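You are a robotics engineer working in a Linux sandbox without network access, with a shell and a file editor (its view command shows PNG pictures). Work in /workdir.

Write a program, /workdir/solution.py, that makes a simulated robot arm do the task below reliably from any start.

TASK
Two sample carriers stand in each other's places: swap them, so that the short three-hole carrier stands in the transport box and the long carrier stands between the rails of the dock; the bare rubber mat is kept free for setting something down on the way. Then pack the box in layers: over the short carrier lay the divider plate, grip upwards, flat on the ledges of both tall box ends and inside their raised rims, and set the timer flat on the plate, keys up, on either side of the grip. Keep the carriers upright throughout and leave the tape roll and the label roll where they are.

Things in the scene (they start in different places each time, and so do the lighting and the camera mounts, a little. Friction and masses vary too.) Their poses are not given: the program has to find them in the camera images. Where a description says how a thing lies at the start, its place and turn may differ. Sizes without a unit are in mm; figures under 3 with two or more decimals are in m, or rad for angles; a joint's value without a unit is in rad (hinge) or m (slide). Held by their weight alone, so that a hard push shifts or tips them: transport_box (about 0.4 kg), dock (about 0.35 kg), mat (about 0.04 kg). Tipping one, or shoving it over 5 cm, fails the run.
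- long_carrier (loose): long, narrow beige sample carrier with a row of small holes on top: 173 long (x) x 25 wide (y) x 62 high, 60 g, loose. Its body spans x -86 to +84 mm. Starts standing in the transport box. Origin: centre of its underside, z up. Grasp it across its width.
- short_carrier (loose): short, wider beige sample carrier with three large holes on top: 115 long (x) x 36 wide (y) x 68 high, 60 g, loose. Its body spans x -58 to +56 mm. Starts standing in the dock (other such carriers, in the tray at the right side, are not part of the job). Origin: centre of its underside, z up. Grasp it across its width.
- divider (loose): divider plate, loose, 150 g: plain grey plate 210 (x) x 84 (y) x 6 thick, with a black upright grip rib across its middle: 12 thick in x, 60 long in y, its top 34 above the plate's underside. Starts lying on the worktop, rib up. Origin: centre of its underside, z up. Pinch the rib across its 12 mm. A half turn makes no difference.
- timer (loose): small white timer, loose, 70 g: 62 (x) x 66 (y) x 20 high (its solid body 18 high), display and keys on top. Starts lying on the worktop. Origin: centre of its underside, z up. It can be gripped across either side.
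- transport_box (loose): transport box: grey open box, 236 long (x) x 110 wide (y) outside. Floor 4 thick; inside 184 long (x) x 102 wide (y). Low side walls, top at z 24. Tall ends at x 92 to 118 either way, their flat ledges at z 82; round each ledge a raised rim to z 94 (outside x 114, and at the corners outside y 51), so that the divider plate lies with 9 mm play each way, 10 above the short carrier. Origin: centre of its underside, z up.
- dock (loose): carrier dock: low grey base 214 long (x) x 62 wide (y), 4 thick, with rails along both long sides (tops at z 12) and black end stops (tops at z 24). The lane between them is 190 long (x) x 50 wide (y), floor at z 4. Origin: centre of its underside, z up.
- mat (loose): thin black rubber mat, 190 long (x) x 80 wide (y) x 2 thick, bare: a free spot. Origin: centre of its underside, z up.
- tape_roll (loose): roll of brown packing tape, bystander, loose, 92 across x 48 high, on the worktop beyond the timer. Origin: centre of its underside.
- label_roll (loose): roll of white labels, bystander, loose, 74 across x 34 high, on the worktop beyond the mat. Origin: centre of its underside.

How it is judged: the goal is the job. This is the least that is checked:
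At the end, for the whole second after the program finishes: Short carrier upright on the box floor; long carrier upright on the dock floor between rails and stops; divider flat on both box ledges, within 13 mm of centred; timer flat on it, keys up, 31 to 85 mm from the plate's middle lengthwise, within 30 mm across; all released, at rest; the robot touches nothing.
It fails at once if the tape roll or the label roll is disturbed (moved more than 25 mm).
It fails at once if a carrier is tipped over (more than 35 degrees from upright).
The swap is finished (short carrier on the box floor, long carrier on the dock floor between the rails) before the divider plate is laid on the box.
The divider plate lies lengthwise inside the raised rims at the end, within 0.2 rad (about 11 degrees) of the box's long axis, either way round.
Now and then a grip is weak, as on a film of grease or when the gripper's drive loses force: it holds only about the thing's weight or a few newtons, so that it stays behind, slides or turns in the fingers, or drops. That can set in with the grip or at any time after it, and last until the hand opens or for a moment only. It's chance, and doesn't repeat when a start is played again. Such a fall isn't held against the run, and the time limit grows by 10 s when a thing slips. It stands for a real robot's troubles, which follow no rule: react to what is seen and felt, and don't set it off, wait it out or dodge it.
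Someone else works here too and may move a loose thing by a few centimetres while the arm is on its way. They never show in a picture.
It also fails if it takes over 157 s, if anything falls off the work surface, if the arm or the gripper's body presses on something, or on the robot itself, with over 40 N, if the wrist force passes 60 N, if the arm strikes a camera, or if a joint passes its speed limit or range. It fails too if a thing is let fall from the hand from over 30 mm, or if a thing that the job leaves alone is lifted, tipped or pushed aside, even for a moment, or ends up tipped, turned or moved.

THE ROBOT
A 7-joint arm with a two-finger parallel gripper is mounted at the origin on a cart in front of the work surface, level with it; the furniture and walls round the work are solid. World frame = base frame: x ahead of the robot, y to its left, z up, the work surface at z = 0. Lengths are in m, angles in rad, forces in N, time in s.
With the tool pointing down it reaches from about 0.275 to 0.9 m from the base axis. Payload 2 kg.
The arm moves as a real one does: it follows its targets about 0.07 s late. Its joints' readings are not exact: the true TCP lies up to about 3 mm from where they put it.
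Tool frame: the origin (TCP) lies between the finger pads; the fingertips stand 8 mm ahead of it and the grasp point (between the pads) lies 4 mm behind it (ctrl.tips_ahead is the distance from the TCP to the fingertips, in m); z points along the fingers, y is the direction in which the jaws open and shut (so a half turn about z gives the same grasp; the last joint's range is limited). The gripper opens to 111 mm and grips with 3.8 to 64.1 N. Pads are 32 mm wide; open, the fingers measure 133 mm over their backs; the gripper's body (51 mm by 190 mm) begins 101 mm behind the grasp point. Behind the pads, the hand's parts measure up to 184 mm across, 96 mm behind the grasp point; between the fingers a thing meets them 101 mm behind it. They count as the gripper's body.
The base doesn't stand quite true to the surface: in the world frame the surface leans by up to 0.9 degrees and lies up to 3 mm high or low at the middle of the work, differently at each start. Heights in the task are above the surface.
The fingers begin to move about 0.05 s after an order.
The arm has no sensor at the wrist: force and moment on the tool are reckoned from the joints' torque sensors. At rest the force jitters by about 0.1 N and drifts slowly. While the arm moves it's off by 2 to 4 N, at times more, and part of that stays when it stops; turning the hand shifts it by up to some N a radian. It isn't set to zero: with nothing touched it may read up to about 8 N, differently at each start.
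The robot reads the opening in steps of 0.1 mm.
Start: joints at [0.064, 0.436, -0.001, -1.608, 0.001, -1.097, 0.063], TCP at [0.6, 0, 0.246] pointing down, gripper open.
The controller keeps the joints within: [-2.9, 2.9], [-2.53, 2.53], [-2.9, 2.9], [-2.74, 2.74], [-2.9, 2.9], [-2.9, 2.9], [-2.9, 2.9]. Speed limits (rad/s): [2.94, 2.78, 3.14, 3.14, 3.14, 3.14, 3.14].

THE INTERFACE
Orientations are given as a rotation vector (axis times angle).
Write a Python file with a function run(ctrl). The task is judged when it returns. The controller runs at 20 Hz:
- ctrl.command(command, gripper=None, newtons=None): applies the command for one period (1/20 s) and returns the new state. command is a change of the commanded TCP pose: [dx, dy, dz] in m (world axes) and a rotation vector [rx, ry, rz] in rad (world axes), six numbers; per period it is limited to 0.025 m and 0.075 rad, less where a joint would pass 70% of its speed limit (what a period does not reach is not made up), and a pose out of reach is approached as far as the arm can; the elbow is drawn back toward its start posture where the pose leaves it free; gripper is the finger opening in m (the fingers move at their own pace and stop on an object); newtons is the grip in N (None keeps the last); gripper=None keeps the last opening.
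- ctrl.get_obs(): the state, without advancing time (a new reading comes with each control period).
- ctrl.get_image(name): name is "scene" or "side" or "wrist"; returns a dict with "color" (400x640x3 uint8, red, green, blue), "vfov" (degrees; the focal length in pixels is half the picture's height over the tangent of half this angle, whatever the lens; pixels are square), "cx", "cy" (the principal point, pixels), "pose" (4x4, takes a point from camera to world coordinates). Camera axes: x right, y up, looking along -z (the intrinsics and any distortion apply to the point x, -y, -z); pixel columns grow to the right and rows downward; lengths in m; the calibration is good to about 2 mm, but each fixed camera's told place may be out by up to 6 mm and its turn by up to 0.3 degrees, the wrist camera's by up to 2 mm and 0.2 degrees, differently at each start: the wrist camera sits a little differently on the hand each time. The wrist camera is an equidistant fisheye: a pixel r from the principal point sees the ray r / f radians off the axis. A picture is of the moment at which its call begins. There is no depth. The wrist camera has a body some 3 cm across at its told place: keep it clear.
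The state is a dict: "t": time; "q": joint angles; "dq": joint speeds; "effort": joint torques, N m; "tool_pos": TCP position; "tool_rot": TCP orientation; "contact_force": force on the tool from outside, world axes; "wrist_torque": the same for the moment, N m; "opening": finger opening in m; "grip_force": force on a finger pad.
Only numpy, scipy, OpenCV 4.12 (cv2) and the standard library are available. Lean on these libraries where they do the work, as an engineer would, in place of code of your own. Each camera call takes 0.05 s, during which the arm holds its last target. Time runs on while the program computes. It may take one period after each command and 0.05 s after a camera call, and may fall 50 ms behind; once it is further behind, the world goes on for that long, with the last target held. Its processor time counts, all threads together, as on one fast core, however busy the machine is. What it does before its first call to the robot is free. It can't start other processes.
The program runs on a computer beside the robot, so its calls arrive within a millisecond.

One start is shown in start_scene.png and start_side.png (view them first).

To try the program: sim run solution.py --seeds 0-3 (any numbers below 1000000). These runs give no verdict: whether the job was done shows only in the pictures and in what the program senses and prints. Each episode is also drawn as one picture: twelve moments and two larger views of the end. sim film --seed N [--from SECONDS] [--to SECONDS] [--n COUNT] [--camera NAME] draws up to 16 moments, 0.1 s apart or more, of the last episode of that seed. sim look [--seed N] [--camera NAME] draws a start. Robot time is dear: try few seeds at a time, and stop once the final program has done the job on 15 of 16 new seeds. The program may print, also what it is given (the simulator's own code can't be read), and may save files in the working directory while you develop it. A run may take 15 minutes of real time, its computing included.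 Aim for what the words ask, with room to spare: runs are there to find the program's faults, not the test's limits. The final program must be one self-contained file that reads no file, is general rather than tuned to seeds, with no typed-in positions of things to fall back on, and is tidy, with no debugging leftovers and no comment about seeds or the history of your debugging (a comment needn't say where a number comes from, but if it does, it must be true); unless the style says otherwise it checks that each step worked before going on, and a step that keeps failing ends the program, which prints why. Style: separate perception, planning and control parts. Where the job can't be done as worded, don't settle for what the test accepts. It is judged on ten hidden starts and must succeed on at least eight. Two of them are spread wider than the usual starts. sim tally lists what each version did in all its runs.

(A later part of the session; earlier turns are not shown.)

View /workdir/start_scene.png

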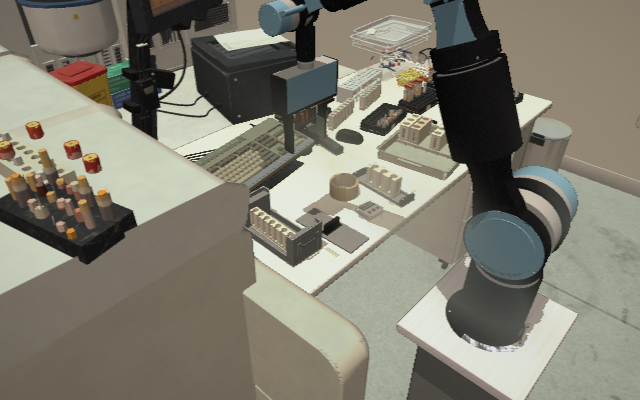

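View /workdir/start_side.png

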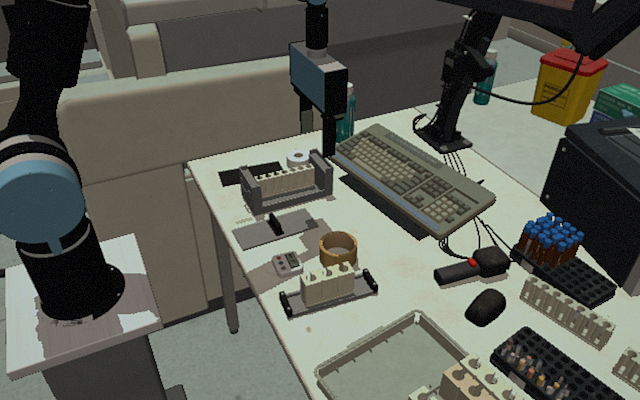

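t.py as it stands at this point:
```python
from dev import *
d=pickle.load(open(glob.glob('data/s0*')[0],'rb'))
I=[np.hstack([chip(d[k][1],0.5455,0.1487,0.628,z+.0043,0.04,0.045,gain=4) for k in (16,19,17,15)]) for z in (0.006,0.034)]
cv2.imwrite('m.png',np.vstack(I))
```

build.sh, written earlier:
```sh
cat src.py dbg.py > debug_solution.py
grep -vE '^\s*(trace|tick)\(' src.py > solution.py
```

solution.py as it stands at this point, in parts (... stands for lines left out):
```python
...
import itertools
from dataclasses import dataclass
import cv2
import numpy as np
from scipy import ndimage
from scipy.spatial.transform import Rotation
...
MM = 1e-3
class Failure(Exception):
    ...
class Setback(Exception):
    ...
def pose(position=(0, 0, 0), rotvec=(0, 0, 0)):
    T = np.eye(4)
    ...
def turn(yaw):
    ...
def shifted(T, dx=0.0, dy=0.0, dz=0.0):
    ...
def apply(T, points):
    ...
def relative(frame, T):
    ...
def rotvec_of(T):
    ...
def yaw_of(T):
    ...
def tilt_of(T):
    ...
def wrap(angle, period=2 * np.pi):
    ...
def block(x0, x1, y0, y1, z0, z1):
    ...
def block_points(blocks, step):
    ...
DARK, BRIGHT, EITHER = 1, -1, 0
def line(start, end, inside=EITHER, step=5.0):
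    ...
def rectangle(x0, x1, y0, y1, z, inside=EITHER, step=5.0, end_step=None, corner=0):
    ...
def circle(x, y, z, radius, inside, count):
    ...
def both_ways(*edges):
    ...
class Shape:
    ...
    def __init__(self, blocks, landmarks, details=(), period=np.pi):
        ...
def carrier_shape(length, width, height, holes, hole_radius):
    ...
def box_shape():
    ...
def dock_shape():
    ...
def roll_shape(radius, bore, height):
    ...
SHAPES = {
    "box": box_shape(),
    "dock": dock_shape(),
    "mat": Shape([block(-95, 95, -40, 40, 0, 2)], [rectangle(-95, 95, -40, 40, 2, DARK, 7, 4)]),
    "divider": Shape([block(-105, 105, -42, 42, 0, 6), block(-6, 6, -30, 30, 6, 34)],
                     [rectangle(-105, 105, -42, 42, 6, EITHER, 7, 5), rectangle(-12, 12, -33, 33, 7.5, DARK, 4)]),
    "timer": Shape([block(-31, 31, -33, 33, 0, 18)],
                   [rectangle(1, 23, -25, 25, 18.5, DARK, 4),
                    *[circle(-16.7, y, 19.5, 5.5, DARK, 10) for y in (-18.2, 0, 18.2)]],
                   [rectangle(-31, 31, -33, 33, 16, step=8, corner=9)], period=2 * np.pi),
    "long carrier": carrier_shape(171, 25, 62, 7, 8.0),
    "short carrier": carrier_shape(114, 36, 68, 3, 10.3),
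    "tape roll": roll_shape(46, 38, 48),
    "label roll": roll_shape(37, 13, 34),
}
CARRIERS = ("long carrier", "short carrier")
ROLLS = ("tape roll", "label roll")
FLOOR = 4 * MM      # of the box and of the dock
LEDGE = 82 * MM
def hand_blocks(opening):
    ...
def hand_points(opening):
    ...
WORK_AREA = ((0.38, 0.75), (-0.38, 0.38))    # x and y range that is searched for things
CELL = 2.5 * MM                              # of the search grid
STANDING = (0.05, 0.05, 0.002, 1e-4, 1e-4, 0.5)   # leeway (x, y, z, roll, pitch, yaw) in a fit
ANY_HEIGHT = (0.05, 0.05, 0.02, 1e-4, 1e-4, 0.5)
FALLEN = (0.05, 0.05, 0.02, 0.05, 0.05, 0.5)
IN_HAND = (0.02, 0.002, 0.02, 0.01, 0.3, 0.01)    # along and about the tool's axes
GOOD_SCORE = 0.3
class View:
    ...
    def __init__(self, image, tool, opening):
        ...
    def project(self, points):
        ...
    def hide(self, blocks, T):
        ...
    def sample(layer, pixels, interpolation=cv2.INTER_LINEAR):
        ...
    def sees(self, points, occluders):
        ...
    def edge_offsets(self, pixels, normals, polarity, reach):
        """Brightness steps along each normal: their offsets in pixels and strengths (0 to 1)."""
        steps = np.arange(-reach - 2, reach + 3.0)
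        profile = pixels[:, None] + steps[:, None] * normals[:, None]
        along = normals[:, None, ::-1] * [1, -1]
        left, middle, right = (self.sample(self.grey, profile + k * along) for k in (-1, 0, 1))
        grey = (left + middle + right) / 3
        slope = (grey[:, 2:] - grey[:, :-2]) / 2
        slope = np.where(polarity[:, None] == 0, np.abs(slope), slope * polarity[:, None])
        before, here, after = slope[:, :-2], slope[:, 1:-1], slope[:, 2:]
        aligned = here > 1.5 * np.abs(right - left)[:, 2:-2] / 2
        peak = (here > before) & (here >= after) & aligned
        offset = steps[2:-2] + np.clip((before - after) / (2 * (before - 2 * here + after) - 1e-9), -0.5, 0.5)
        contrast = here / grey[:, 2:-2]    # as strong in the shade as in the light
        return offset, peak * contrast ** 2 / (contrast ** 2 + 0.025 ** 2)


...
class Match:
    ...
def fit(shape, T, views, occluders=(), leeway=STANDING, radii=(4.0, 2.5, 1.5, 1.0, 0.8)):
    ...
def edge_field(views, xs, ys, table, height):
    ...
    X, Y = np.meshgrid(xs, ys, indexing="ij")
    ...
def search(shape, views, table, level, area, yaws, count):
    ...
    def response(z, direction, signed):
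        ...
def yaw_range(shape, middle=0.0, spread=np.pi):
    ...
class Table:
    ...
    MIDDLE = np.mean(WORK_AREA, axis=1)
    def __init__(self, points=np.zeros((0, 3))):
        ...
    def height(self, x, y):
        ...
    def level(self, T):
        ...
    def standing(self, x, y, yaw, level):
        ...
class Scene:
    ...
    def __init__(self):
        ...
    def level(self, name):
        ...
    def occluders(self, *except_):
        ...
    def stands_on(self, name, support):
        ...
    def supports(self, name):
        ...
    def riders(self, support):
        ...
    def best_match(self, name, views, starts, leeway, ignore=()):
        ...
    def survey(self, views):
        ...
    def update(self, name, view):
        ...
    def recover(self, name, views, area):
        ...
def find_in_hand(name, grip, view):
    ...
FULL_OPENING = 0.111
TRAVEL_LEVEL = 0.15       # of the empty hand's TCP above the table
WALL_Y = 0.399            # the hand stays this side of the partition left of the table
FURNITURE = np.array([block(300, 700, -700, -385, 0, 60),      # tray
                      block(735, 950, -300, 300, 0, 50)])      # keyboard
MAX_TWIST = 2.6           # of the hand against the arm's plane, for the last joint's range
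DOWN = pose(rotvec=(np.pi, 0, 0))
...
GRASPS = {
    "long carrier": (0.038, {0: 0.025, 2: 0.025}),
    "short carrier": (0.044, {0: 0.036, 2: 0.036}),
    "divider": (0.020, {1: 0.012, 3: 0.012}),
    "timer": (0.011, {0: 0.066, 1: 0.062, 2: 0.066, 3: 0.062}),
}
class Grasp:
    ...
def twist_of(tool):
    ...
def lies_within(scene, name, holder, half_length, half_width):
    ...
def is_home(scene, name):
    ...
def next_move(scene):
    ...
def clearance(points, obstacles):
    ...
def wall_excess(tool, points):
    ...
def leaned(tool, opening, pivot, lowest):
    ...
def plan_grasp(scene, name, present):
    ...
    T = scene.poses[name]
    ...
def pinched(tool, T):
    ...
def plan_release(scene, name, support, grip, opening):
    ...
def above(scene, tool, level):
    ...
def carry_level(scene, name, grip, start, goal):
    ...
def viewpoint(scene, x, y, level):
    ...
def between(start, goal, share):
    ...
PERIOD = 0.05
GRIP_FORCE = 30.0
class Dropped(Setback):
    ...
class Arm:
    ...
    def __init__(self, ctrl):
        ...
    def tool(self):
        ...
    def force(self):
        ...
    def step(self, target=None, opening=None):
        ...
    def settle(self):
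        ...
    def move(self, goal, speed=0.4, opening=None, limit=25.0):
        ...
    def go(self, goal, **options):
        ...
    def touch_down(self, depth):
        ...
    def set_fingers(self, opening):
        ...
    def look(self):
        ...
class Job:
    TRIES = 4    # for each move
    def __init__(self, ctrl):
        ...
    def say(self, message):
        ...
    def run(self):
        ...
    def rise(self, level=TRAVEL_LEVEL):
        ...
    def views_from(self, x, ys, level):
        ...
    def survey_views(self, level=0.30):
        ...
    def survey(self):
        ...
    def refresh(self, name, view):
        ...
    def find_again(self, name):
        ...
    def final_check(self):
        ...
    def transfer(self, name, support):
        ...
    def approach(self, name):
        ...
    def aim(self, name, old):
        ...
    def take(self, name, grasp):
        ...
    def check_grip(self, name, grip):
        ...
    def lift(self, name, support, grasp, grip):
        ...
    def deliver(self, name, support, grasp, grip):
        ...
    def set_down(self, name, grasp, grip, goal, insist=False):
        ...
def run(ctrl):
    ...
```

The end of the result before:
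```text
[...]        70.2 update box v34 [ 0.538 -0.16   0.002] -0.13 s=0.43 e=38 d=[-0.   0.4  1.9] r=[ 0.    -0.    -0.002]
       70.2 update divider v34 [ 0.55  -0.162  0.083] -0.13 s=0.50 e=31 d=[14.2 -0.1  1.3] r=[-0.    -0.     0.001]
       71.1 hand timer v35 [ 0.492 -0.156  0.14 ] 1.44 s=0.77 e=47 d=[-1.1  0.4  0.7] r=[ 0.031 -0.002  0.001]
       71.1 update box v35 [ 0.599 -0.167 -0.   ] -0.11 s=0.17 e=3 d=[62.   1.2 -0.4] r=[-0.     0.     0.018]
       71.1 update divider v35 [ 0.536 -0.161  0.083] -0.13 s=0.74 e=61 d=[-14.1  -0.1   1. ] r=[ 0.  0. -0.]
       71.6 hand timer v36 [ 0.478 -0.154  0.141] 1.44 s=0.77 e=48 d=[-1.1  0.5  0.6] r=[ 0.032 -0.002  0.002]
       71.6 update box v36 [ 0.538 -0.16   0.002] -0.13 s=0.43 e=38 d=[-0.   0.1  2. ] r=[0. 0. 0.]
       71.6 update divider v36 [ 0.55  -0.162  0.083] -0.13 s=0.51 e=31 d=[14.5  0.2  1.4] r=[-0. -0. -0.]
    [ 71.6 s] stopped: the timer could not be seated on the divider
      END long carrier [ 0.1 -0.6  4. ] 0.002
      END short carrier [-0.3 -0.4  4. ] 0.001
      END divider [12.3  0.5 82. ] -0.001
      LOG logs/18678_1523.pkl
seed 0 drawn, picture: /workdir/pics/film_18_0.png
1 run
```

```bash
cd /workdir; cat > lg.py <<'E'
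import sys,pickle,glob,os
exec(open('solution.py').read())
np.set_printoptions(suppress=True,linewidth=200,precision=4)
def load(f=None): return pickle.load(open(f or max(glob.glob('logs/*'),key=os.path.getmtime),'rb'))
def mk(L,i):
    im,tool,op,t=L['views'][i];v=View(im,tool,op);v.rgb=im['color'];return v
def show(L,ids,out='m.png',fx=1.5):
    I=[]
    for i in ids:
        v=mk(L,i);a=cv2.resize((255*(v.rgb[...,::-1]/255.)**.7).astype(np.uint8),None,fx=fx,fy=fx,interpolation=cv2.INTER_CUBIC)
        for k,n,T,old,vid,P in L['ev']:
            if vid==i:
                p=apply(T,SHAPES[n].edges[:,:3]);s=v.sees(p,[(SHAPES[n].blocks,T)])
                if s.any():
                  for u in v.project(p[s]): cv2.circle(a,tuple(((u+.5)*fx-.5).round().astype(int)),1,(0,0,255) if k=='hand' else (0,255,0) if n in('box','dock','mat') else (255,0,255),-1)
        cv2.putText(a,'v%d t%.1f'%(i,L['views'][i][3]),(5,20),0,.7,(0,255,255),2);I.append(a)
    if len(I)%2:I.append(I[0]*0)
    cv2.imwrite(out,np.vstack([np.hstack(I[i:i+2]) for i in range(0,len(I),2)]))
def ticks(L,a,b):
    for r in L['ticks']:
        if a<=r[0]<=b: print('%.2f'%r[0],(r[1:4]*1e3).round(1),'tgt',(r[4:7]*1e3).round(1),'F',r[7:10].round(1),'op %.1f gf %.1f'%(r[10]*1e3,r[11]))
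E
python3 -c "
exec(open('lg.py').read())
L=load()
for a,b in ((13.2,14.7),(15.6,16.5),(26.2,27.4),(37,38.2),(58.9,59.6)): ticks(L,a,b);print()
show(L,[6,17,22,27,32,33])"
```

View /workdir/m.png

```text
13.20 [592.  305.4  90.2] tgt [590.8 305.   82.8] F [ 1.5  3.5 -3.8] op 62.0 gf 0.0
13.25 [591.5 305.2  84.7] tgt [590.8 305.   77.8] F [ 0.9  3.1 -4.8] op 62.0 gf 0.0
13.30 [591. 305.  79.] tgt [590.8 305.   73. ] F [ 0.8  2.3 -5. ] op 62.0 gf 0.0
13.35 [590.7 304.8  73.5] tgt [590.8 305.   68.5] F [ 0.2  2.9 -4.4] op 62.0 gf 0.0
13.40 [590.4 304.7  68.4] tgt [590.8 305.   64.7] F [-0.4  3.4 -4.7] op 62.0 gf 0.0
13.45 [590.3 304.6  64.2] tgt [590.8 305.   61.7] F [-0.6  4.1 -4.6] op 62.0 gf 0.0
13.50 [590.2 304.6  60.9] tgt [590.8 305.   59.6] F [-0.3  4.  -4.7] op 62.0 gf 0.0
13.55 [590.2 304.6  58.5] tgt [590.8 305.   58.3] F [-0.2  4.2 -5. ] op 62.0 gf 0.0
13.60 [590.3 304.6  57.3] tgt [590.8 305.   57.8] F [ 0.1  3.6 -4.7] op 62.0 gf 0.0
13.65 [590.5 304.7  56.9] tgt [590.8 305.   57.7] F [ 0.1  3.4 -4.9] op 62.0 gf 0.0
13.70 [590.5 304.7  57. ] tgt [590.8 305.   57.7] F [ 0.2  3.4 -4.6] op 62.0 gf 0.0
13.75 [590.5 304.7  57. ] tgt [590.8 305.   57.7] F [ 0.2  3.4 -4.5] op 62.0 gf 0.0
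13.80 [590.5 304.7  57. ] tgt [590.8 305.   57.7] F [ 0.3  3.4 -4.5] op 55.8 gf 0.0
13.85 [590.5 304.7  57. ] tgt [590.8 305.   57.7] F [ 0.3  3.4 -4.5] op 44.0 gf 0.0
13.90 [590.4 304.7  57.1] tgt [590.8 305.   57.7] F [ 0.1  3.6 -4.8] op 36.0 gf 29.9
13.95 [590.4 304.7  57.2] tgt [590.8 305.   57.7] F [ 0.2  3.8 -5.1] op 36.0 gf 29.9
14.00 [590.4 304.7  57.3] tgt [590.8 305.   57.7] F [ 0.2  3.8 -5.1] op 36.0 gf 29.9
14.05 [590.4 304.6  57.3] tgt [590.8 305.   58.1] F [-0.   3.8 -5.3] op 36.0 gf 29.9
14.10 [590.5 304.7  57.5] tgt [590.8 305.   60.1] F [ 0.1  3.7 -5.6] op 36.0 gf 17.0
14.15 [590.3 304.7  58.6] tgt [590.8 305.   64.5] F [ 0.2  4.1 -6.6] op 36.0 gf 9.6
14.20 [589.8 304.4  61.5] tgt [590.8 305.   71.2] F [ 0.2  3.5 -7.3] op 36.0 gf 9.0
14.25 [589.4 304.2  66.9] tgt [590.8 305.   79.5] F [ 0.3  3.8 -7.1] op 36.0 gf 8.9
14.30 [589.5 304.2  75. ] tgt [590.8 305.   88.3] F [ 0.1  3.4 -7. ] op 36.0 gf 8.9
14.35 [590.1 304.6  84.9] tgt [590.8 305.   96.6] F [ 1.1  3.5 -6.5] op 36.0 gf 8.9
14.40 [591.1 305.   95.1] tgt [590.8 305.  103.3] F [ 1.4  2.3 -5.1] op 36.0 gf 8.9
14.45 [592.  305.5 104.1] tgt [590.8 305.  107.7] F [ 1.   2.8 -4.7] op 36.0 gf 8.9
14.50 [592.7 305.8 110.6] tgt [590.8 305.  109.7] F [ 1.1  3.3 -3.8] op 36.0 gf 8.9
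14.55 [592.9 306.  114. ] tgt [590.8 305.  110.1] F [ 0.6  3.  -4.3] op 36.0 gf 8.9
14.60 [592.7 305.8 114.3] tgt [590.8 305.  110.1] F [ 0.7  2.8 -5.7] op 36.0 gf 8.9
14.70 [591.9 305.4 112. ] tgt [590.8 304.9 110.1] F [ 1.   3.2 -5.9] op 36.0 gf 8.9

15.60 [590.1 304.3  65.2] tgt [590.4 304.7  64.6] F [ 0.8  2.3 -5.9] op 36.0 gf 8.9
15.65 [590.6 304.6  65.2] tgt [590.4 304.7  63.7] F [ 1.1  2.4 -6.3] op 36.0 gf 8.9
15.70 [591.  304.8  65.2] tgt [590.4 304.7  62.8] F [ 1.2  2.9 -5.8] op 36.0 gf 8.9
15.75 [591.3 305.1  64.8] tgt [590.4 304.7  61.9] F [ 1.5  2.8 -5.9] op 36.0 gf 8.9
15.80 [591.5 305.1  64. ] tgt [590.4 304.7  61. ] F [ 1.3  3.2 -6.1] op 36.0 gf 8.9
15.85 [591.4 305.1  62.8] tgt [590.4 304.7  60.1] F [ 0.8  3.1 -5.6] op 36.0 gf 8.9
15.90 [591.1 305.   61.4] tgt [590.4 304.7  59.2] F [ 0.9  3.5 -5.7] op 36.0 gf 8.9
15.95 [590.8 304.8  60.1] tgt [590.4 304.7  58.3] F [ 1.   3.9 -5.7] op 36.0 gf 8.9
16.00 [590.7 304.7  58.8] tgt [590.4 304.7  57.4] F [ 1.   3.9 -5.6] op 36.0 gf 8.9
16.05 [590.5 304.6  57.7] tgt [590.4 304.7  56.5] F [ 0.9  3.8 -5.5] op 36.0 gf 8.9
16.10 [590.6 304.6  56.8] tgt [590.4 304.7  55.6] F [ 1.1  4.2 -4. ] op 36.0 gf 8.9
16.15 [590.7 304.7  55.9] tgt [590.4 304.7  54.7] F [ 0.8  4.  -4.1] op 36.0 gf 8.9
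16.20 [590.7 304.7  55.1] tgt [590.4 304.7  53.8] F [ 1.   3.9 -4.1] op 36.0 gf 8.9
16.25 [590.7 304.7  54.2] tgt [590.4 304.7  52.9] F [ 0.9  4.  -3.6] op 36.0 gf 8.9
16.30 [590.7 304.8  53.3] tgt [590.4 304.7  52. ] F [ 0.9  4.  -3.8] op 36.0 gf 8.9
16.35 [590.6 304.8  52.4] tgt [590.4 304.7  51.1] F [ 0.2  4.  -3.4] op 36.0 gf 8.9
16.40 [590.6 304.8  51.4] tgt [590.4 304.7  50.2] F [ 0.2  3.9 -3.7] op 36.0 gf 8.9
16.45 [590.5 304.7  50.5] tgt [590.4 304.7  50.2] F [ 0.9  4.2 -4. ] op 36.0 gf 8.9
16.50 [590.3 304.5  49.8] tgt [590.4 304.7  50.2] F [ 1.  4. -5.] op 42.2 gf 0.0

26.20 [533.6  -2.8  56.4] tgt [535.7  -2.4  59.1] F [ 3.   2.1 -6.3] op 35.9 gf 29.9
26.25 [534.   -2.8  56.3] tgt [535.7  -2.4  59.1] F [ 3.5  2.2 -5.4] op 35.9 gf 29.9
26.30 [534.5  -2.7  56.9] tgt [535.7  -2.4  58.2] F [ 3.2  2.3 -5.9] op 35.9 gf 29.9
26.35 [535.3  -2.6  57.6] tgt [535.7  -2.4  57.3] F [ 3.   2.1 -5.7] op 35.9 gf 29.9
26.40 [536.1  -2.4  57.8] tgt [535.7  -2.4  56.4] F [ 2.6  2.  -5.6] op 35.9 gf 29.9
26.45 [536.5  -2.2  57.6] tgt [535.7  -2.4  55.5] F [ 2.7  1.9 -5.6] op 35.9 gf 29.9
26.50 [536.7  -2.1  57.1] tgt [535.7  -2.4  54.6] F [ 2.4  2.  -5.3] op 35.9 gf 29.9
26.55 [536.6  -2.1  56.3] tgt [535.7  -2.4  53.7] F [ 2.5  1.9 -5.6] op 35.9 gf 29.9
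26.60 [536.4  -2.2  55.3] tgt [535.7  -2.4  52.8] F [ 2.4  1.6 -5.6] op 35.9 gf 29.9
26.65 [536.2  -2.3  54. ] tgt [535.7  -2.4  51.9] F [ 2.5  1.8 -5.9] op 35.9 gf 29.9
26.70 [536.   -2.4  52.8] tgt [535.7  -2.4  51. ] F [ 2.4  2.  -5.8] op 35.9 gf 29.9
26.75 [535.9  -2.4  51.6] tgt [535.7  -2.4  50.1] F [ 3.1  1.8 -4.8] op 35.9 gf 29.9
26.80 [535.7  -2.4  51.3] tgt [535.7  -2.4  49.2] F [-4.3  6.7 43.4] op 35.9 gf 30.0
26.85 [535.7  -2.4  51.3] tgt [535.7  -2.4  50.1] F [-4.9  5.6 32.9] op 35.9 gf 30.0
26.90 [535.7  -2.4  51.3] tgt [535.7  -2.4  50.1] F [-4.1  5.1 27.4] op 35.9 gf 30.0
26.95 [536.4  -2.4  50.9] tgt [535.7  -2.4  50.1] F [ 3.7  2.  -4.4] op 42.2 gf 0.0
27.00 [536.3  -2.4  50.5] tgt [535.7  -2.4  50.1] F [ 3.3  2.3 -4.8] op 53.3 gf 0.0
27.05 [536.   -2.4  50.2] tgt [535.7  -2.4  50.1] F [ 3.2  2.1 -5.3] op 58.9 gf 0.0
27.10 [535.8  -2.4  50.1] tgt [535.7  -2.4  50.1] F [ 3.3  2.1 -5.4] op 61.0 gf 0.0
27.15 [535.8  -2.5  50.1] tgt [535.7  -2.4  50.1] F [ 3.3  2.  -5.4] op 61.6 gf 0.0
27.20 [535.8  -2.6  50.1] tgt [535.7  -2.4  50.1] F [ 3.2  2.  -5.4] op 61.9 gf 0.0
27.25 [535.8  -2.6  50. ] tgt [535.7  -2.4  50.1] F [ 3.4  2.1 -5.5] op 62.0 gf 0.0
27.30 [535.8  -2.6  50. ] tgt [535.7  -2.4  50.1] F [ 3.4  2.1 -5.6] op 62.0 gf 0.0
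27.35 [535.7  -2.5  50. ] tgt [535.7  -2.4  50.4] F [ 3.4  2.  -5.6] op 62.0 gf 0.0
27.40 [535.7  -2.5  50. ] tgt [535.7  -2.4  52.1] F [ 3.8  2.1 -5.6] op 62.0 gf 0.0

37.00 [566.4 301.6  60.7] tgt [566.4 301.7  60.7] F [ 1.6  3.8 -5.1] op 24.9 gf 30.0
37.05 [566.4 301.6  60.7] tgt [566.4 301.7  60.7] F [ 1.5  3.7 -5.1] op 24.9 gf 30.0
37.10 [566.4 301.5  60.7] tgt [566.4 301.7  59.8] F [ 1.5  3.5 -5. ] op 24.9 gf 30.0
37.15 [566.6 301.7  60.7] tgt [566.4 301.7  58.9] F [ 1.4  3.5 -4.6] op 24.9 gf 30.0
37.20 [567.  301.9  60.3] tgt [566.4 301.7  58. ] F [ 1.6  3.1 -4.7] op 24.9 gf 30.0
37.25 [567.1 301.9  59.5] tgt [566.4 301.7  57.1] F [ 1.6  3.1 -4.6] op 24.9 gf 30.0
37.30 [567.  301.9  58.3] tgt [566.4 301.7  56.2] F [ 1.4  3.  -4.8] op 24.9 gf 30.0
37.35 [566.8 301.8  57. ] tgt [566.4 301.7  55.3] F [ 1.5  2.8 -5. ] op 24.9 gf 30.0
37.40 [566.6 301.7  55.8] tgt [566.4 301.7  54.4] F [ 1.7  2.9 -4.8] op 24.9 gf 30.0
37.45 [566.4 301.6  54.6] tgt [566.4 301.7  53.5] F [ 1.9  2.8 -4.8] op 24.9 gf 30.0
37.50 [566.4 301.6  53.6] tgt [566.4 301.7  52.6] F [ 2.   2.5 -4.8] op 24.9 gf 30.0
37.55 [566.4 301.6  52.7] tgt [566.4 301.7  51.7] F [ 1.9  2.7 -4.9] op 24.9 gf 30.0
37.60 [566.4 301.6  51.8] tgt [566.4 301.7  50.8] F [ 1.8  2.6 -5.1] op 24.9 gf 30.0
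37.65 [566.4 301.6  50.9] tgt [566.4 301.7  49.9] F [ 1.6  2.5 -4.7] op 24.9 gf 30.0
37.70 [566.4 301.6  50.1] tgt [566.4 301.7  49. ] F [ 1.3  2.5 -4.8] op 24.9 gf 30.0
37.75 [566.4 301.6  49.2] tgt [566.4 301.7  48.1] F [ 1.5  2.2 -4.5] op 24.9 gf 30.0
37.80 [566.4 301.6  48.3] tgt [566.4 301.7  47.2] F [ 1.2  2.6 -4.6] op 24.9 gf 30.0
37.85 [566.4 301.6  47.4] tgt [566.4 301.7  46.3] F [ 1.4  2.5 -4.5] op 24.9 gf 30.0
37.90 [566.4 301.6  46.5] tgt [566.4 301.7  45.4] F [ 1.1  2.5 -4.4] op 24.9 gf 30.0
37.95 [566.5 301.6  45.7] tgt [566.4 301.7  44.5] F [1.7 3.4 4.9] op 24.9 gf 30.0
38.00 [566.5 301.6  45.6] tgt [566.4 301.7  45.4] F [-2.5  3.2 18.7] op 24.9 gf 30.0
38.05 [566.6 301.6  45.7] tgt [566.4 301.7  45.4] F [-0.8  3.1 10.5] op 24.9 gf 30.0
38.10 [566.6 301.7  45.5] tgt [566.4 301.7  45.4] F [ 1.6  3.  -3.5] op 31.2 gf 0.0
38.15 [566.5 301.7  45.4] tgt [566.4 301.7  45.4] F [ 1.3  2.5 -4.2] op 42.3 gf 0.0
38.20 [566.5 301.7  45.4] tgt [566.4 301.7  45.4] F [ 1.3  2.4 -4.2] op 47.9 gf 0.0

58.90 [ 535.5 -161.1  112.2] tgt [ 535.4 -161.1  111.4] F [ 7.4 -5.6 -6.5] op 11.8 gf 30.0
58.95 [ 535.6 -161.2  111.9] tgt [ 535.4 -161.1  110.5] F [ 7.4 -5.8 -6.6] op 11.8 gf 30.0
59.00 [ 535.8 -161.2  111.4] tgt [ 535.4 -161.1  109.6] F [ 7.4 -6.  -6.5] op 11.8 gf 30.0
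59.05 [ 535.9 -161.2  110.9] tgt [ 535.4 -161.1  108.7] F [ 7.7 -6.  -6.1] op 11.8 gf 30.0
59.10 [ 535.9 -161.2  110. ] tgt [ 535.4 -161.1  107.8] F [ 7.5 -6.3 -6.3] op 11.8 gf 30.0
59.15 [ 535.8 -161.2  109. ] tgt [ 535.4 -161.1  106.9] F [ 7.6 -6.2 -6.3] op 11.8 gf 30.0
59.20 [ 535.7 -161.2  107.9] tgt [ 535.4 -161.1  106. ] F [ 7.7 -6.1 -6.3] op 11.8 gf 30.0
59.25 [ 535.6 -161.2  106.7] tgt [ 535.4 -161.1  105.1] F [ 7.7 -6.  -6.1] op 11.8 gf 30.0
59.30 [ 535.5 -161.2  105.6] tgt [ 535.4 -161.1  104.2] F [ 7.2 -5.6 -4.8] op 11.8 gf 30.0
59.35 [ 535.5 -161.2  105.4] tgt [ 535.4 -161.1  103.3] F [ 2.7 -0.2 30.3] op 11.8 gf 30.0
59.40 [ 535.5 -161.2  105.3] tgt [ 535.4 -161.1  104.2] F [ 1.9 -0.1 29.7] op 11.8 gf 30.0
59.45 [ 535.5 -161.2  105.4] tgt [ 535.4 -161.1  104.2] F [ 2.3 -1.4 20.7] op 11.8 gf 30.0
59.50 [ 536.2 -161.4  104.9] tgt [ 535.4 -161.1  104.2] F [ 8.6 -6.2 -4.4] op 18.2 gf 0.0
59.55 [ 536.  -161.3  104.5] tgt [ 535.4 -161.1  104.2] F [ 7.9 -6.1 -4.9] op 29.3 gf 0.0
59.60 [ 535.7 -161.2  104.2] tgt [ 535.4 -161.1  104.2] F [ 7.7 -5.9 -4.6] op 35.0 gf 0.0
```

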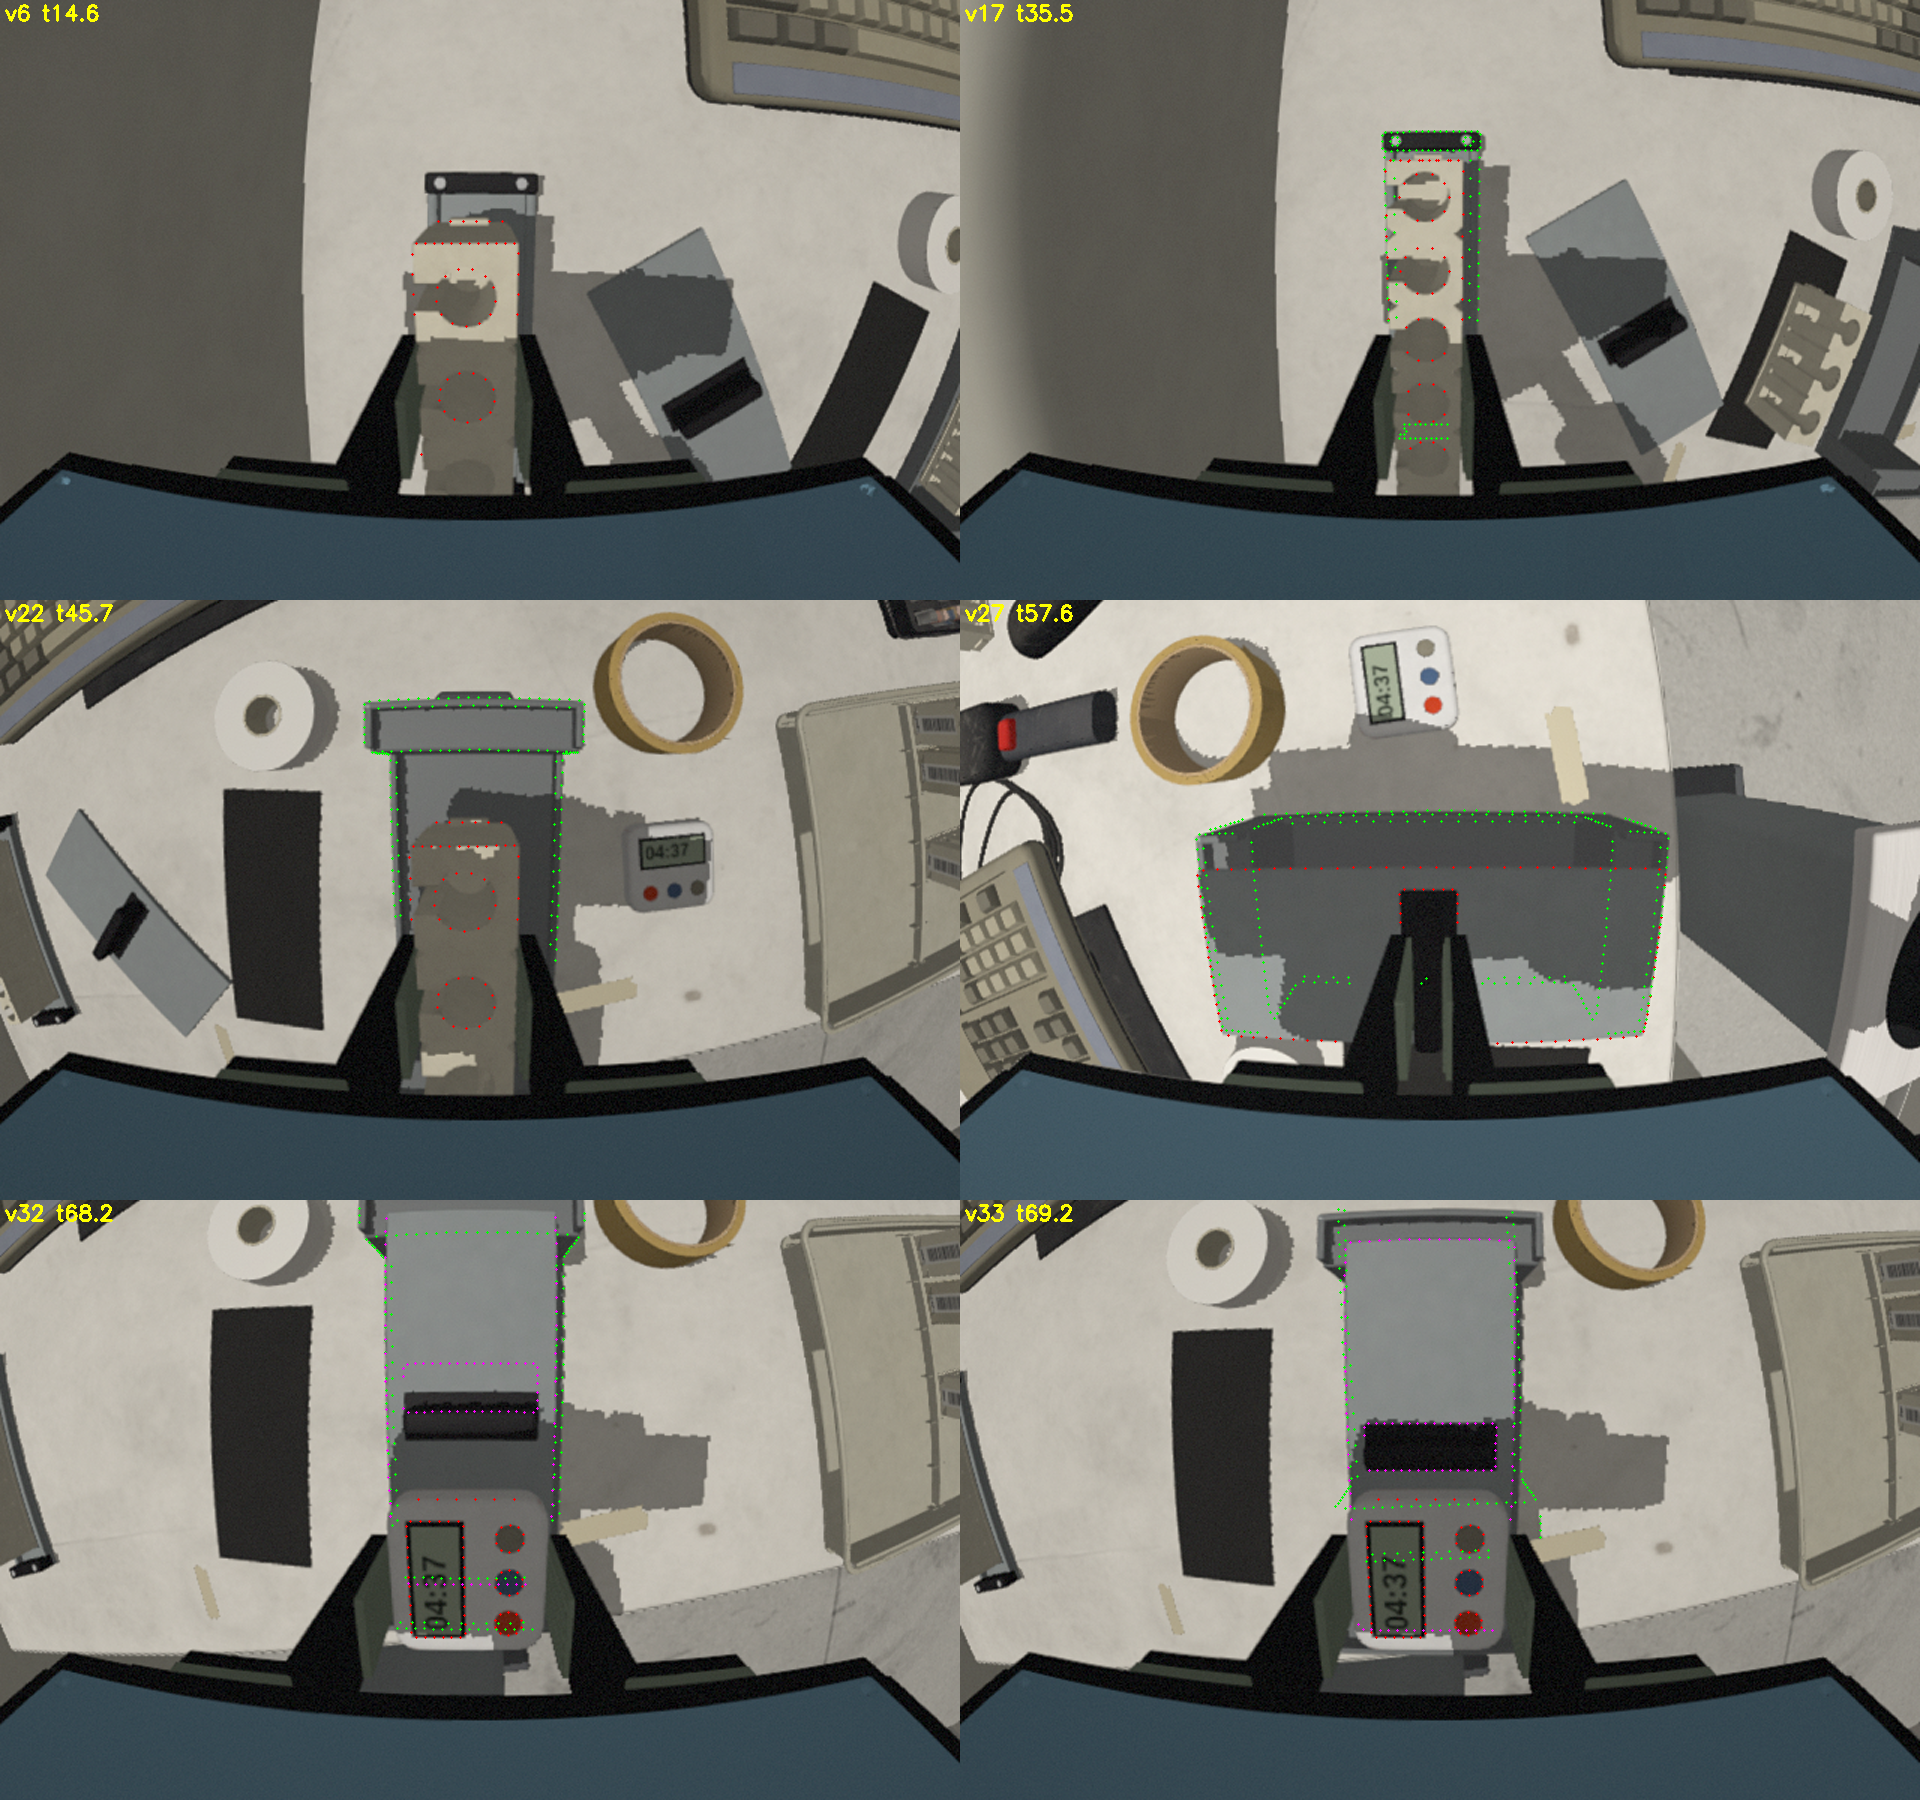

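```bash
cd /workdir; python3 - <<'E'
s=open('src.py').read()
s=s.replace("contrast = here / grey[:, 2:-2] ","contrast = here / (grey[:, 2:-2] + 1) ")
open('src.py','w').write(s)
E
sh build.sh; cat > t.py <<'E'
exec(open('lg.py').read())
def test(V):
    S=Scene();S.survey(V);print('slope',round(S.table.offset,4),round(S.table.slope_x,4),round(S.table.slope_y,4))
    pts=[]
    for n,T in S.poses.items():
        v=min(V,key=lambda v:abs(v.camera[1,3]-T[1,3]))
        m=fit(SHAPES[n],T,[v],S.occluders(n),ANY_HEIGHT,(2.5,1.5,1,.8,.8));lv=FLOOR*(n in CARRIERS)
        print('  %-14s'%n,T[:3,3],'%.4f %.4f %.2f'%(T[2,3]-lv,m.T[2,3]-lv,m.score))
        if n in('box','dock','mat','divider'):pts.append(m.T[:3,3])
    t=Table(np.array(pts));print('near',round(t.offset,4),round(t.slope_x,4),round(t.slope_y,4));return S
L=load();S=test([mk(L,i) for i in range(4)])
for k,n,T,old,vid,P in L['ev']:
    if k=='update' and vid<31:
        m=fit(SHAPES[n],T,[mk(L,vid)],[(SHAPES[a].blocks,b) for a,b in P.items() if a!=n],ANY_HEIGHT,(2.5,1.5,1,.8,.8));print(n,vid,m.T[:3,3])
for f in sorted(glob.glob('data/s*'))[1:]:
    d=pickle.load(open(f,'rb'));test([View(im,pose(o['tool_pos'],o['tool_rot']),o['opening']) for n,im,o in d[3:8]])
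E
python3 t.py
```

```text
slope 0.003 0.0021 0.0174
  box            [ 0.538  -0.1574  0.0002] 0.0002 0.0031 0.60
  long carrier   [ 0.5383 -0.152   0.0043] 0.0003 0.0010 0.57
  short carrier  [0.5885 0.3098 0.0124] 0.0084 0.0065 0.57
  dock           [0.5637 0.304  0.0082] 0.0082 0.0044 0.55
  mat            [0.5358 0.0011 0.0029] 0.0029 0.0024 0.86
  divider        [0.5453 0.1486 0.0055] 0.0055 0.0070 0.81
  timer          [ 0.5369 -0.2971 -0.0023] -0.0023 0.0038 0.68
  tape roll      [ 0.6616 -0.301  -0.0021] -0.0021 -0.0028 0.79
  label roll     [ 0.6778 -0.0349  0.0026] 0.0026 0.0004 0.73
near 0.0037 -0.0007 0.0049
dock 4 [0.5672 0.302  0.0085]
short carrier 4 [0.5907 0.3071 0.0117]
dock 5 [0.5674 0.3014 0.008 ]
short carrier 5 [0.5907 0.3067 0.0108]
dock 9 [0.567  0.302  0.0094]
short carrier 9 [0.592  0.3055 0.0112]
dock 10 [0.5673 0.3017 0.0071]
short carrier 10 [0.591  0.3051 0.0111]
mat 12 [ 0.536  -0.0016  0.0036]
short carrier 13 [ 0.5356 -0.0022  0.0054]
box 14 [ 0.5368 -0.1601  0.0025]
long carrier 14 [ 0.5363 -0.154   0.0049]
box 15 [ 0.5368 -0.1606  0.002 ]
long carrier 15 [ 0.5365 -0.1546  0.0056]
dock 17 [0.5665 0.3024 0.0061]
dock 18 [0.5666 0.3027 0.0063]
long carrier 18 [0.5665 0.3019 0.0095]
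short carrier 19 [ 0.5355 -0.0021  0.005 ]
short carrier 20 [ 0.5357 -0.0027  0.0063]
box 22 [ 0.5367 -0.16    0.0028]
box 23 [ 0.5367 -0.1601  0.0028]
short carrier 23 [ 0.5368 -0.1606  0.0067]
divider 24 [0.5457 0.1467 0.0048]
divider 25 [0.5457 0.1459 0.0044]
box 27 [ 0.5358 -0.1586  0.0031]
box 28 [ 0.5355 -0.159   0.0025]
divider 28 [ 0.5344 -0.16    0.0832]
timer 29 [ 0.5339 -0.2976  0.0008]
timer 30 [ 0.5333 -0.2978 -0.0002]
slope -0.0021 0.0034 0.0135
  box            [0.5383 0.2053 0.0006] 0.0006 0.0013 0.62
  long carrier   [0.5361 0.198  0.0045] 0.0005 -0.0020 0.49
  short carrier  [ 0.6029 -0.0693  0.0011] -0.0029 -0.0018 0.62
  dock           [ 0.6063 -0.0715 -0.0029] -0.0029 -0.0018 0.55
  mat            [ 0.5641 -0.291  -0.0061] -0.0061 -0.0034 0.85
  divider        [ 0.5011 -0.1684 -0.0046] -0.0046 -0.0019 0.78
  timer          [ 0.507   0.0606 -0.0015] -0.0015 -0.0030 0.67
  tape roll      [ 0.6284  0.0541 -0.0012] -0.0012 -0.0044 0.79
  label roll     [ 0.6945 -0.2298 -0.0048] -0.0048 -0.0054 0.74
near -0.0008 -0.0016 0.0079
slope -0.0014 0.0005 0.0179
  box            [ 0.5066 -0.3093 -0.007 ] -0.0070 -0.0031 0.60
  long carrier   [ 0.5079 -0.3223 -0.0032] -0.0072 -0.0067 0.60
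  short carrier  [0.4732 0.142  0.0051] 0.0011 0.0035 0.66
  dock           [0.4874 0.1379 0.001 ] 0.0010 0.0004 0.58
  mat            [ 0.5023  0.0388 -0.0008] -0.0008 -0.0014 0.86
  divider        [ 0.5947 -0.1781 -0.0046] -0.0046 -0.0011 0.81
  timer          [0.6301 0.3002 0.004 ] 0.0040 0.0106 0.72
  tape roll      [0.5175 0.2465 0.003 ] 0.0030 -0.0044 0.71
  label roll     [ 0.6457  0.0501 -0.0005] -0.0005 -0.0090 0.48
near -0.0008 0.0022 0.0053
slope 0.0017 -0.0052 0.0044
  box            [0.5612 0.1926 0.0026] 0.0026 0.0035 0.63
  long carrier   [0.5582 0.1935 0.0066] 0.0026 0.0004 0.53
  short carrier  [ 0.6147 -0.2109  0.0045] 0.0005 -0.0002 0.60
  dock           [ 0.5928 -0.2085  0.0006] 0.0006 0.0000 0.63
  mat            [0.5604 0.3269 0.0031] 0.0031 0.0006 0.86
  divider        [ 0.5159 -0.0259  0.0018] 0.0018 0.0052 0.83
  timer          [ 0.4333 -0.2888  0.0011] 0.0011 0.0031 0.74
  tape roll      [ 0.553  -0.3229  0.0003] 0.0003 -0.0001 0.78
  label roll     [0.7082 0.305  0.0023] 0.0023 -0.0041 0.54
near 0.0022 -0.0079 0.0003
slope -0.0008 -0.0007 0.0145
  box            [0.5055 0.1682 0.0017] 0.0017 0.0023 0.58
  long carrier   [0.5078 0.1796 0.0059] 0.0019 0.0001 0.60
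  short carrier  [ 0.5292 -0.164   0.0009] -0.0031 -0.0000 0.66
  dock           [ 0.5318 -0.1658 -0.0032] -0.0032 -0.0046 0.63
  mat            [0.555  0.3    0.0036] 0.0036 0.0013 0.87
  divider        [ 0.4852 -0.2794 -0.0048] -0.0048 -0.0010 0.77
  timer          [ 0.5242 -0.0456 -0.0014] -0.0014 0.0009 0.75
  tape roll      [ 0.6442 -0.0332 -0.0013] -0.0013 -0.0061 0.81
  label roll     [0.6921 0.2474 0.0027] 0.0027 -0.0020 0.77
near -0.0007 -0.0049 0.0078
slope 0.0041 -0.0024 0.0093
  box            [ 0.5499 -0.2869  0.0015] 0.0015 0.0058 0.63
  long carrier   [ 0.5474 -0.2663  0.0057] 0.0017 0.0031 0.61
  short carrier  [0.4929 0.1044 0.0092] 0.0052 0.0064 0.64
  dock           [0.5125 0.1017 0.0052] 0.0052 0.0053 0.56
  mat            [ 0.5312 -0.1421  0.0029] 0.0029 0.0039 0.86
  divider        [0.5417 0.2778 0.0067] 0.0067 0.0082 0.83
  timer          [ 0.5149 -0.0086  0.0042] 0.0042 0.0147 0.74
  tape roll      [ 0.6383 -0.0143  0.0038] 0.0038 -0.0019 0.73
  label roll     [ 0.6776 -0.1372  0.0026] 0.0026 -0.0052 0.55
near 0.0057 0.0011 0.0041
slope 0.0011 0.001 0.0183
  box            [0.5458 0.0012 0.0011] 0.0011 0.0031 0.63
  long carrier   [ 0.5391 -0.0051  0.005 ] 0.0010 0.0007 0.61
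  short carrier  [0.5335 0.2571 0.0098] 0.0058 0.0039 0.52
  dock           [0.5359 0.255  0.0057] 0.0057 0.0040 0.59
  mat            [ 0.5499 -0.2153 -0.0029] -0.0029 -0.0016 0.87
  divider        [ 0.5475 -0.3173 -0.0047] -0.0047 -0.0003 0.83
  timer          [0.4165 0.1381 0.0035] 0.0035 0.0028 0.75
  tape roll      [0.5391 0.1476 0.0038] 0.0038 0.0023 0.75
  label roll     [ 0.6962 -0.1923 -0.0023] -0.0023 -0.0082 0.65
near 0.0018 -0.0005 0.0084
slope 0.0005 -0.0022 0.003
  box            [ 0.5409 -0.3003 -0.0003] -0.0003 0.0031 0.65
  long carrier   [ 0.5398 -0.3199  0.0036] -0.0004 0.0003 0.61
  short carrier  [0.5462 0.0024 0.0046] 0.0006 0.0009 0.64
  dock           [0.5523 0.0015 0.0005] 0.0005 -0.0005 0.60
  mat            [ 0.4873 -0.1923  0.0001] 0.0001 0.0006 0.86
  divider        [0.4806 0.2698 0.0015] 0.0015 0.0030 0.82
  timer          [0.6775 0.1284 0.0006] 0.0006 0.0011 0.73
  tape roll      [0.5572 0.1239 0.0009] 0.0009 -0.0022 0.73
  label roll     [ 0.6272 -0.1523 -0.0001] -0.0001 -0.0106 0.52
near 0.0014 -0.0026 0.0003
slope 0.0003 -0.0032 0.002
  box            [ 0.5807 -0.0155  0.0003] 0.0003 0.0034 0.62
  long carrier   [0.5806 0.0042 0.0043] 0.0003 -0.0008 0.65
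  short carrier  [0.5233 0.1373 0.0048] 0.0008 0.0010 0.66
  dock           [0.5133 0.1355 0.0008] 0.0008 0.0007 0.56
  mat            [0.5093 0.2641 0.0011] 0.0011 -0.0001 0.86
  divider        [ 0.4873 -0.2227  0.0001] 0.0001 0.0052 0.81
  timer          [ 0.6621 -0.2786 -0.0005] -0.0005 -0.0004 0.74
  tape roll      [ 0.6725 -0.157  -0.0003] -0.0003 -0.0014 0.74
  label roll     [0.6537 0.2652 0.0006] 0.0006 -0.0108 0.50
near 0.0026 0.0005 -0.0097
```

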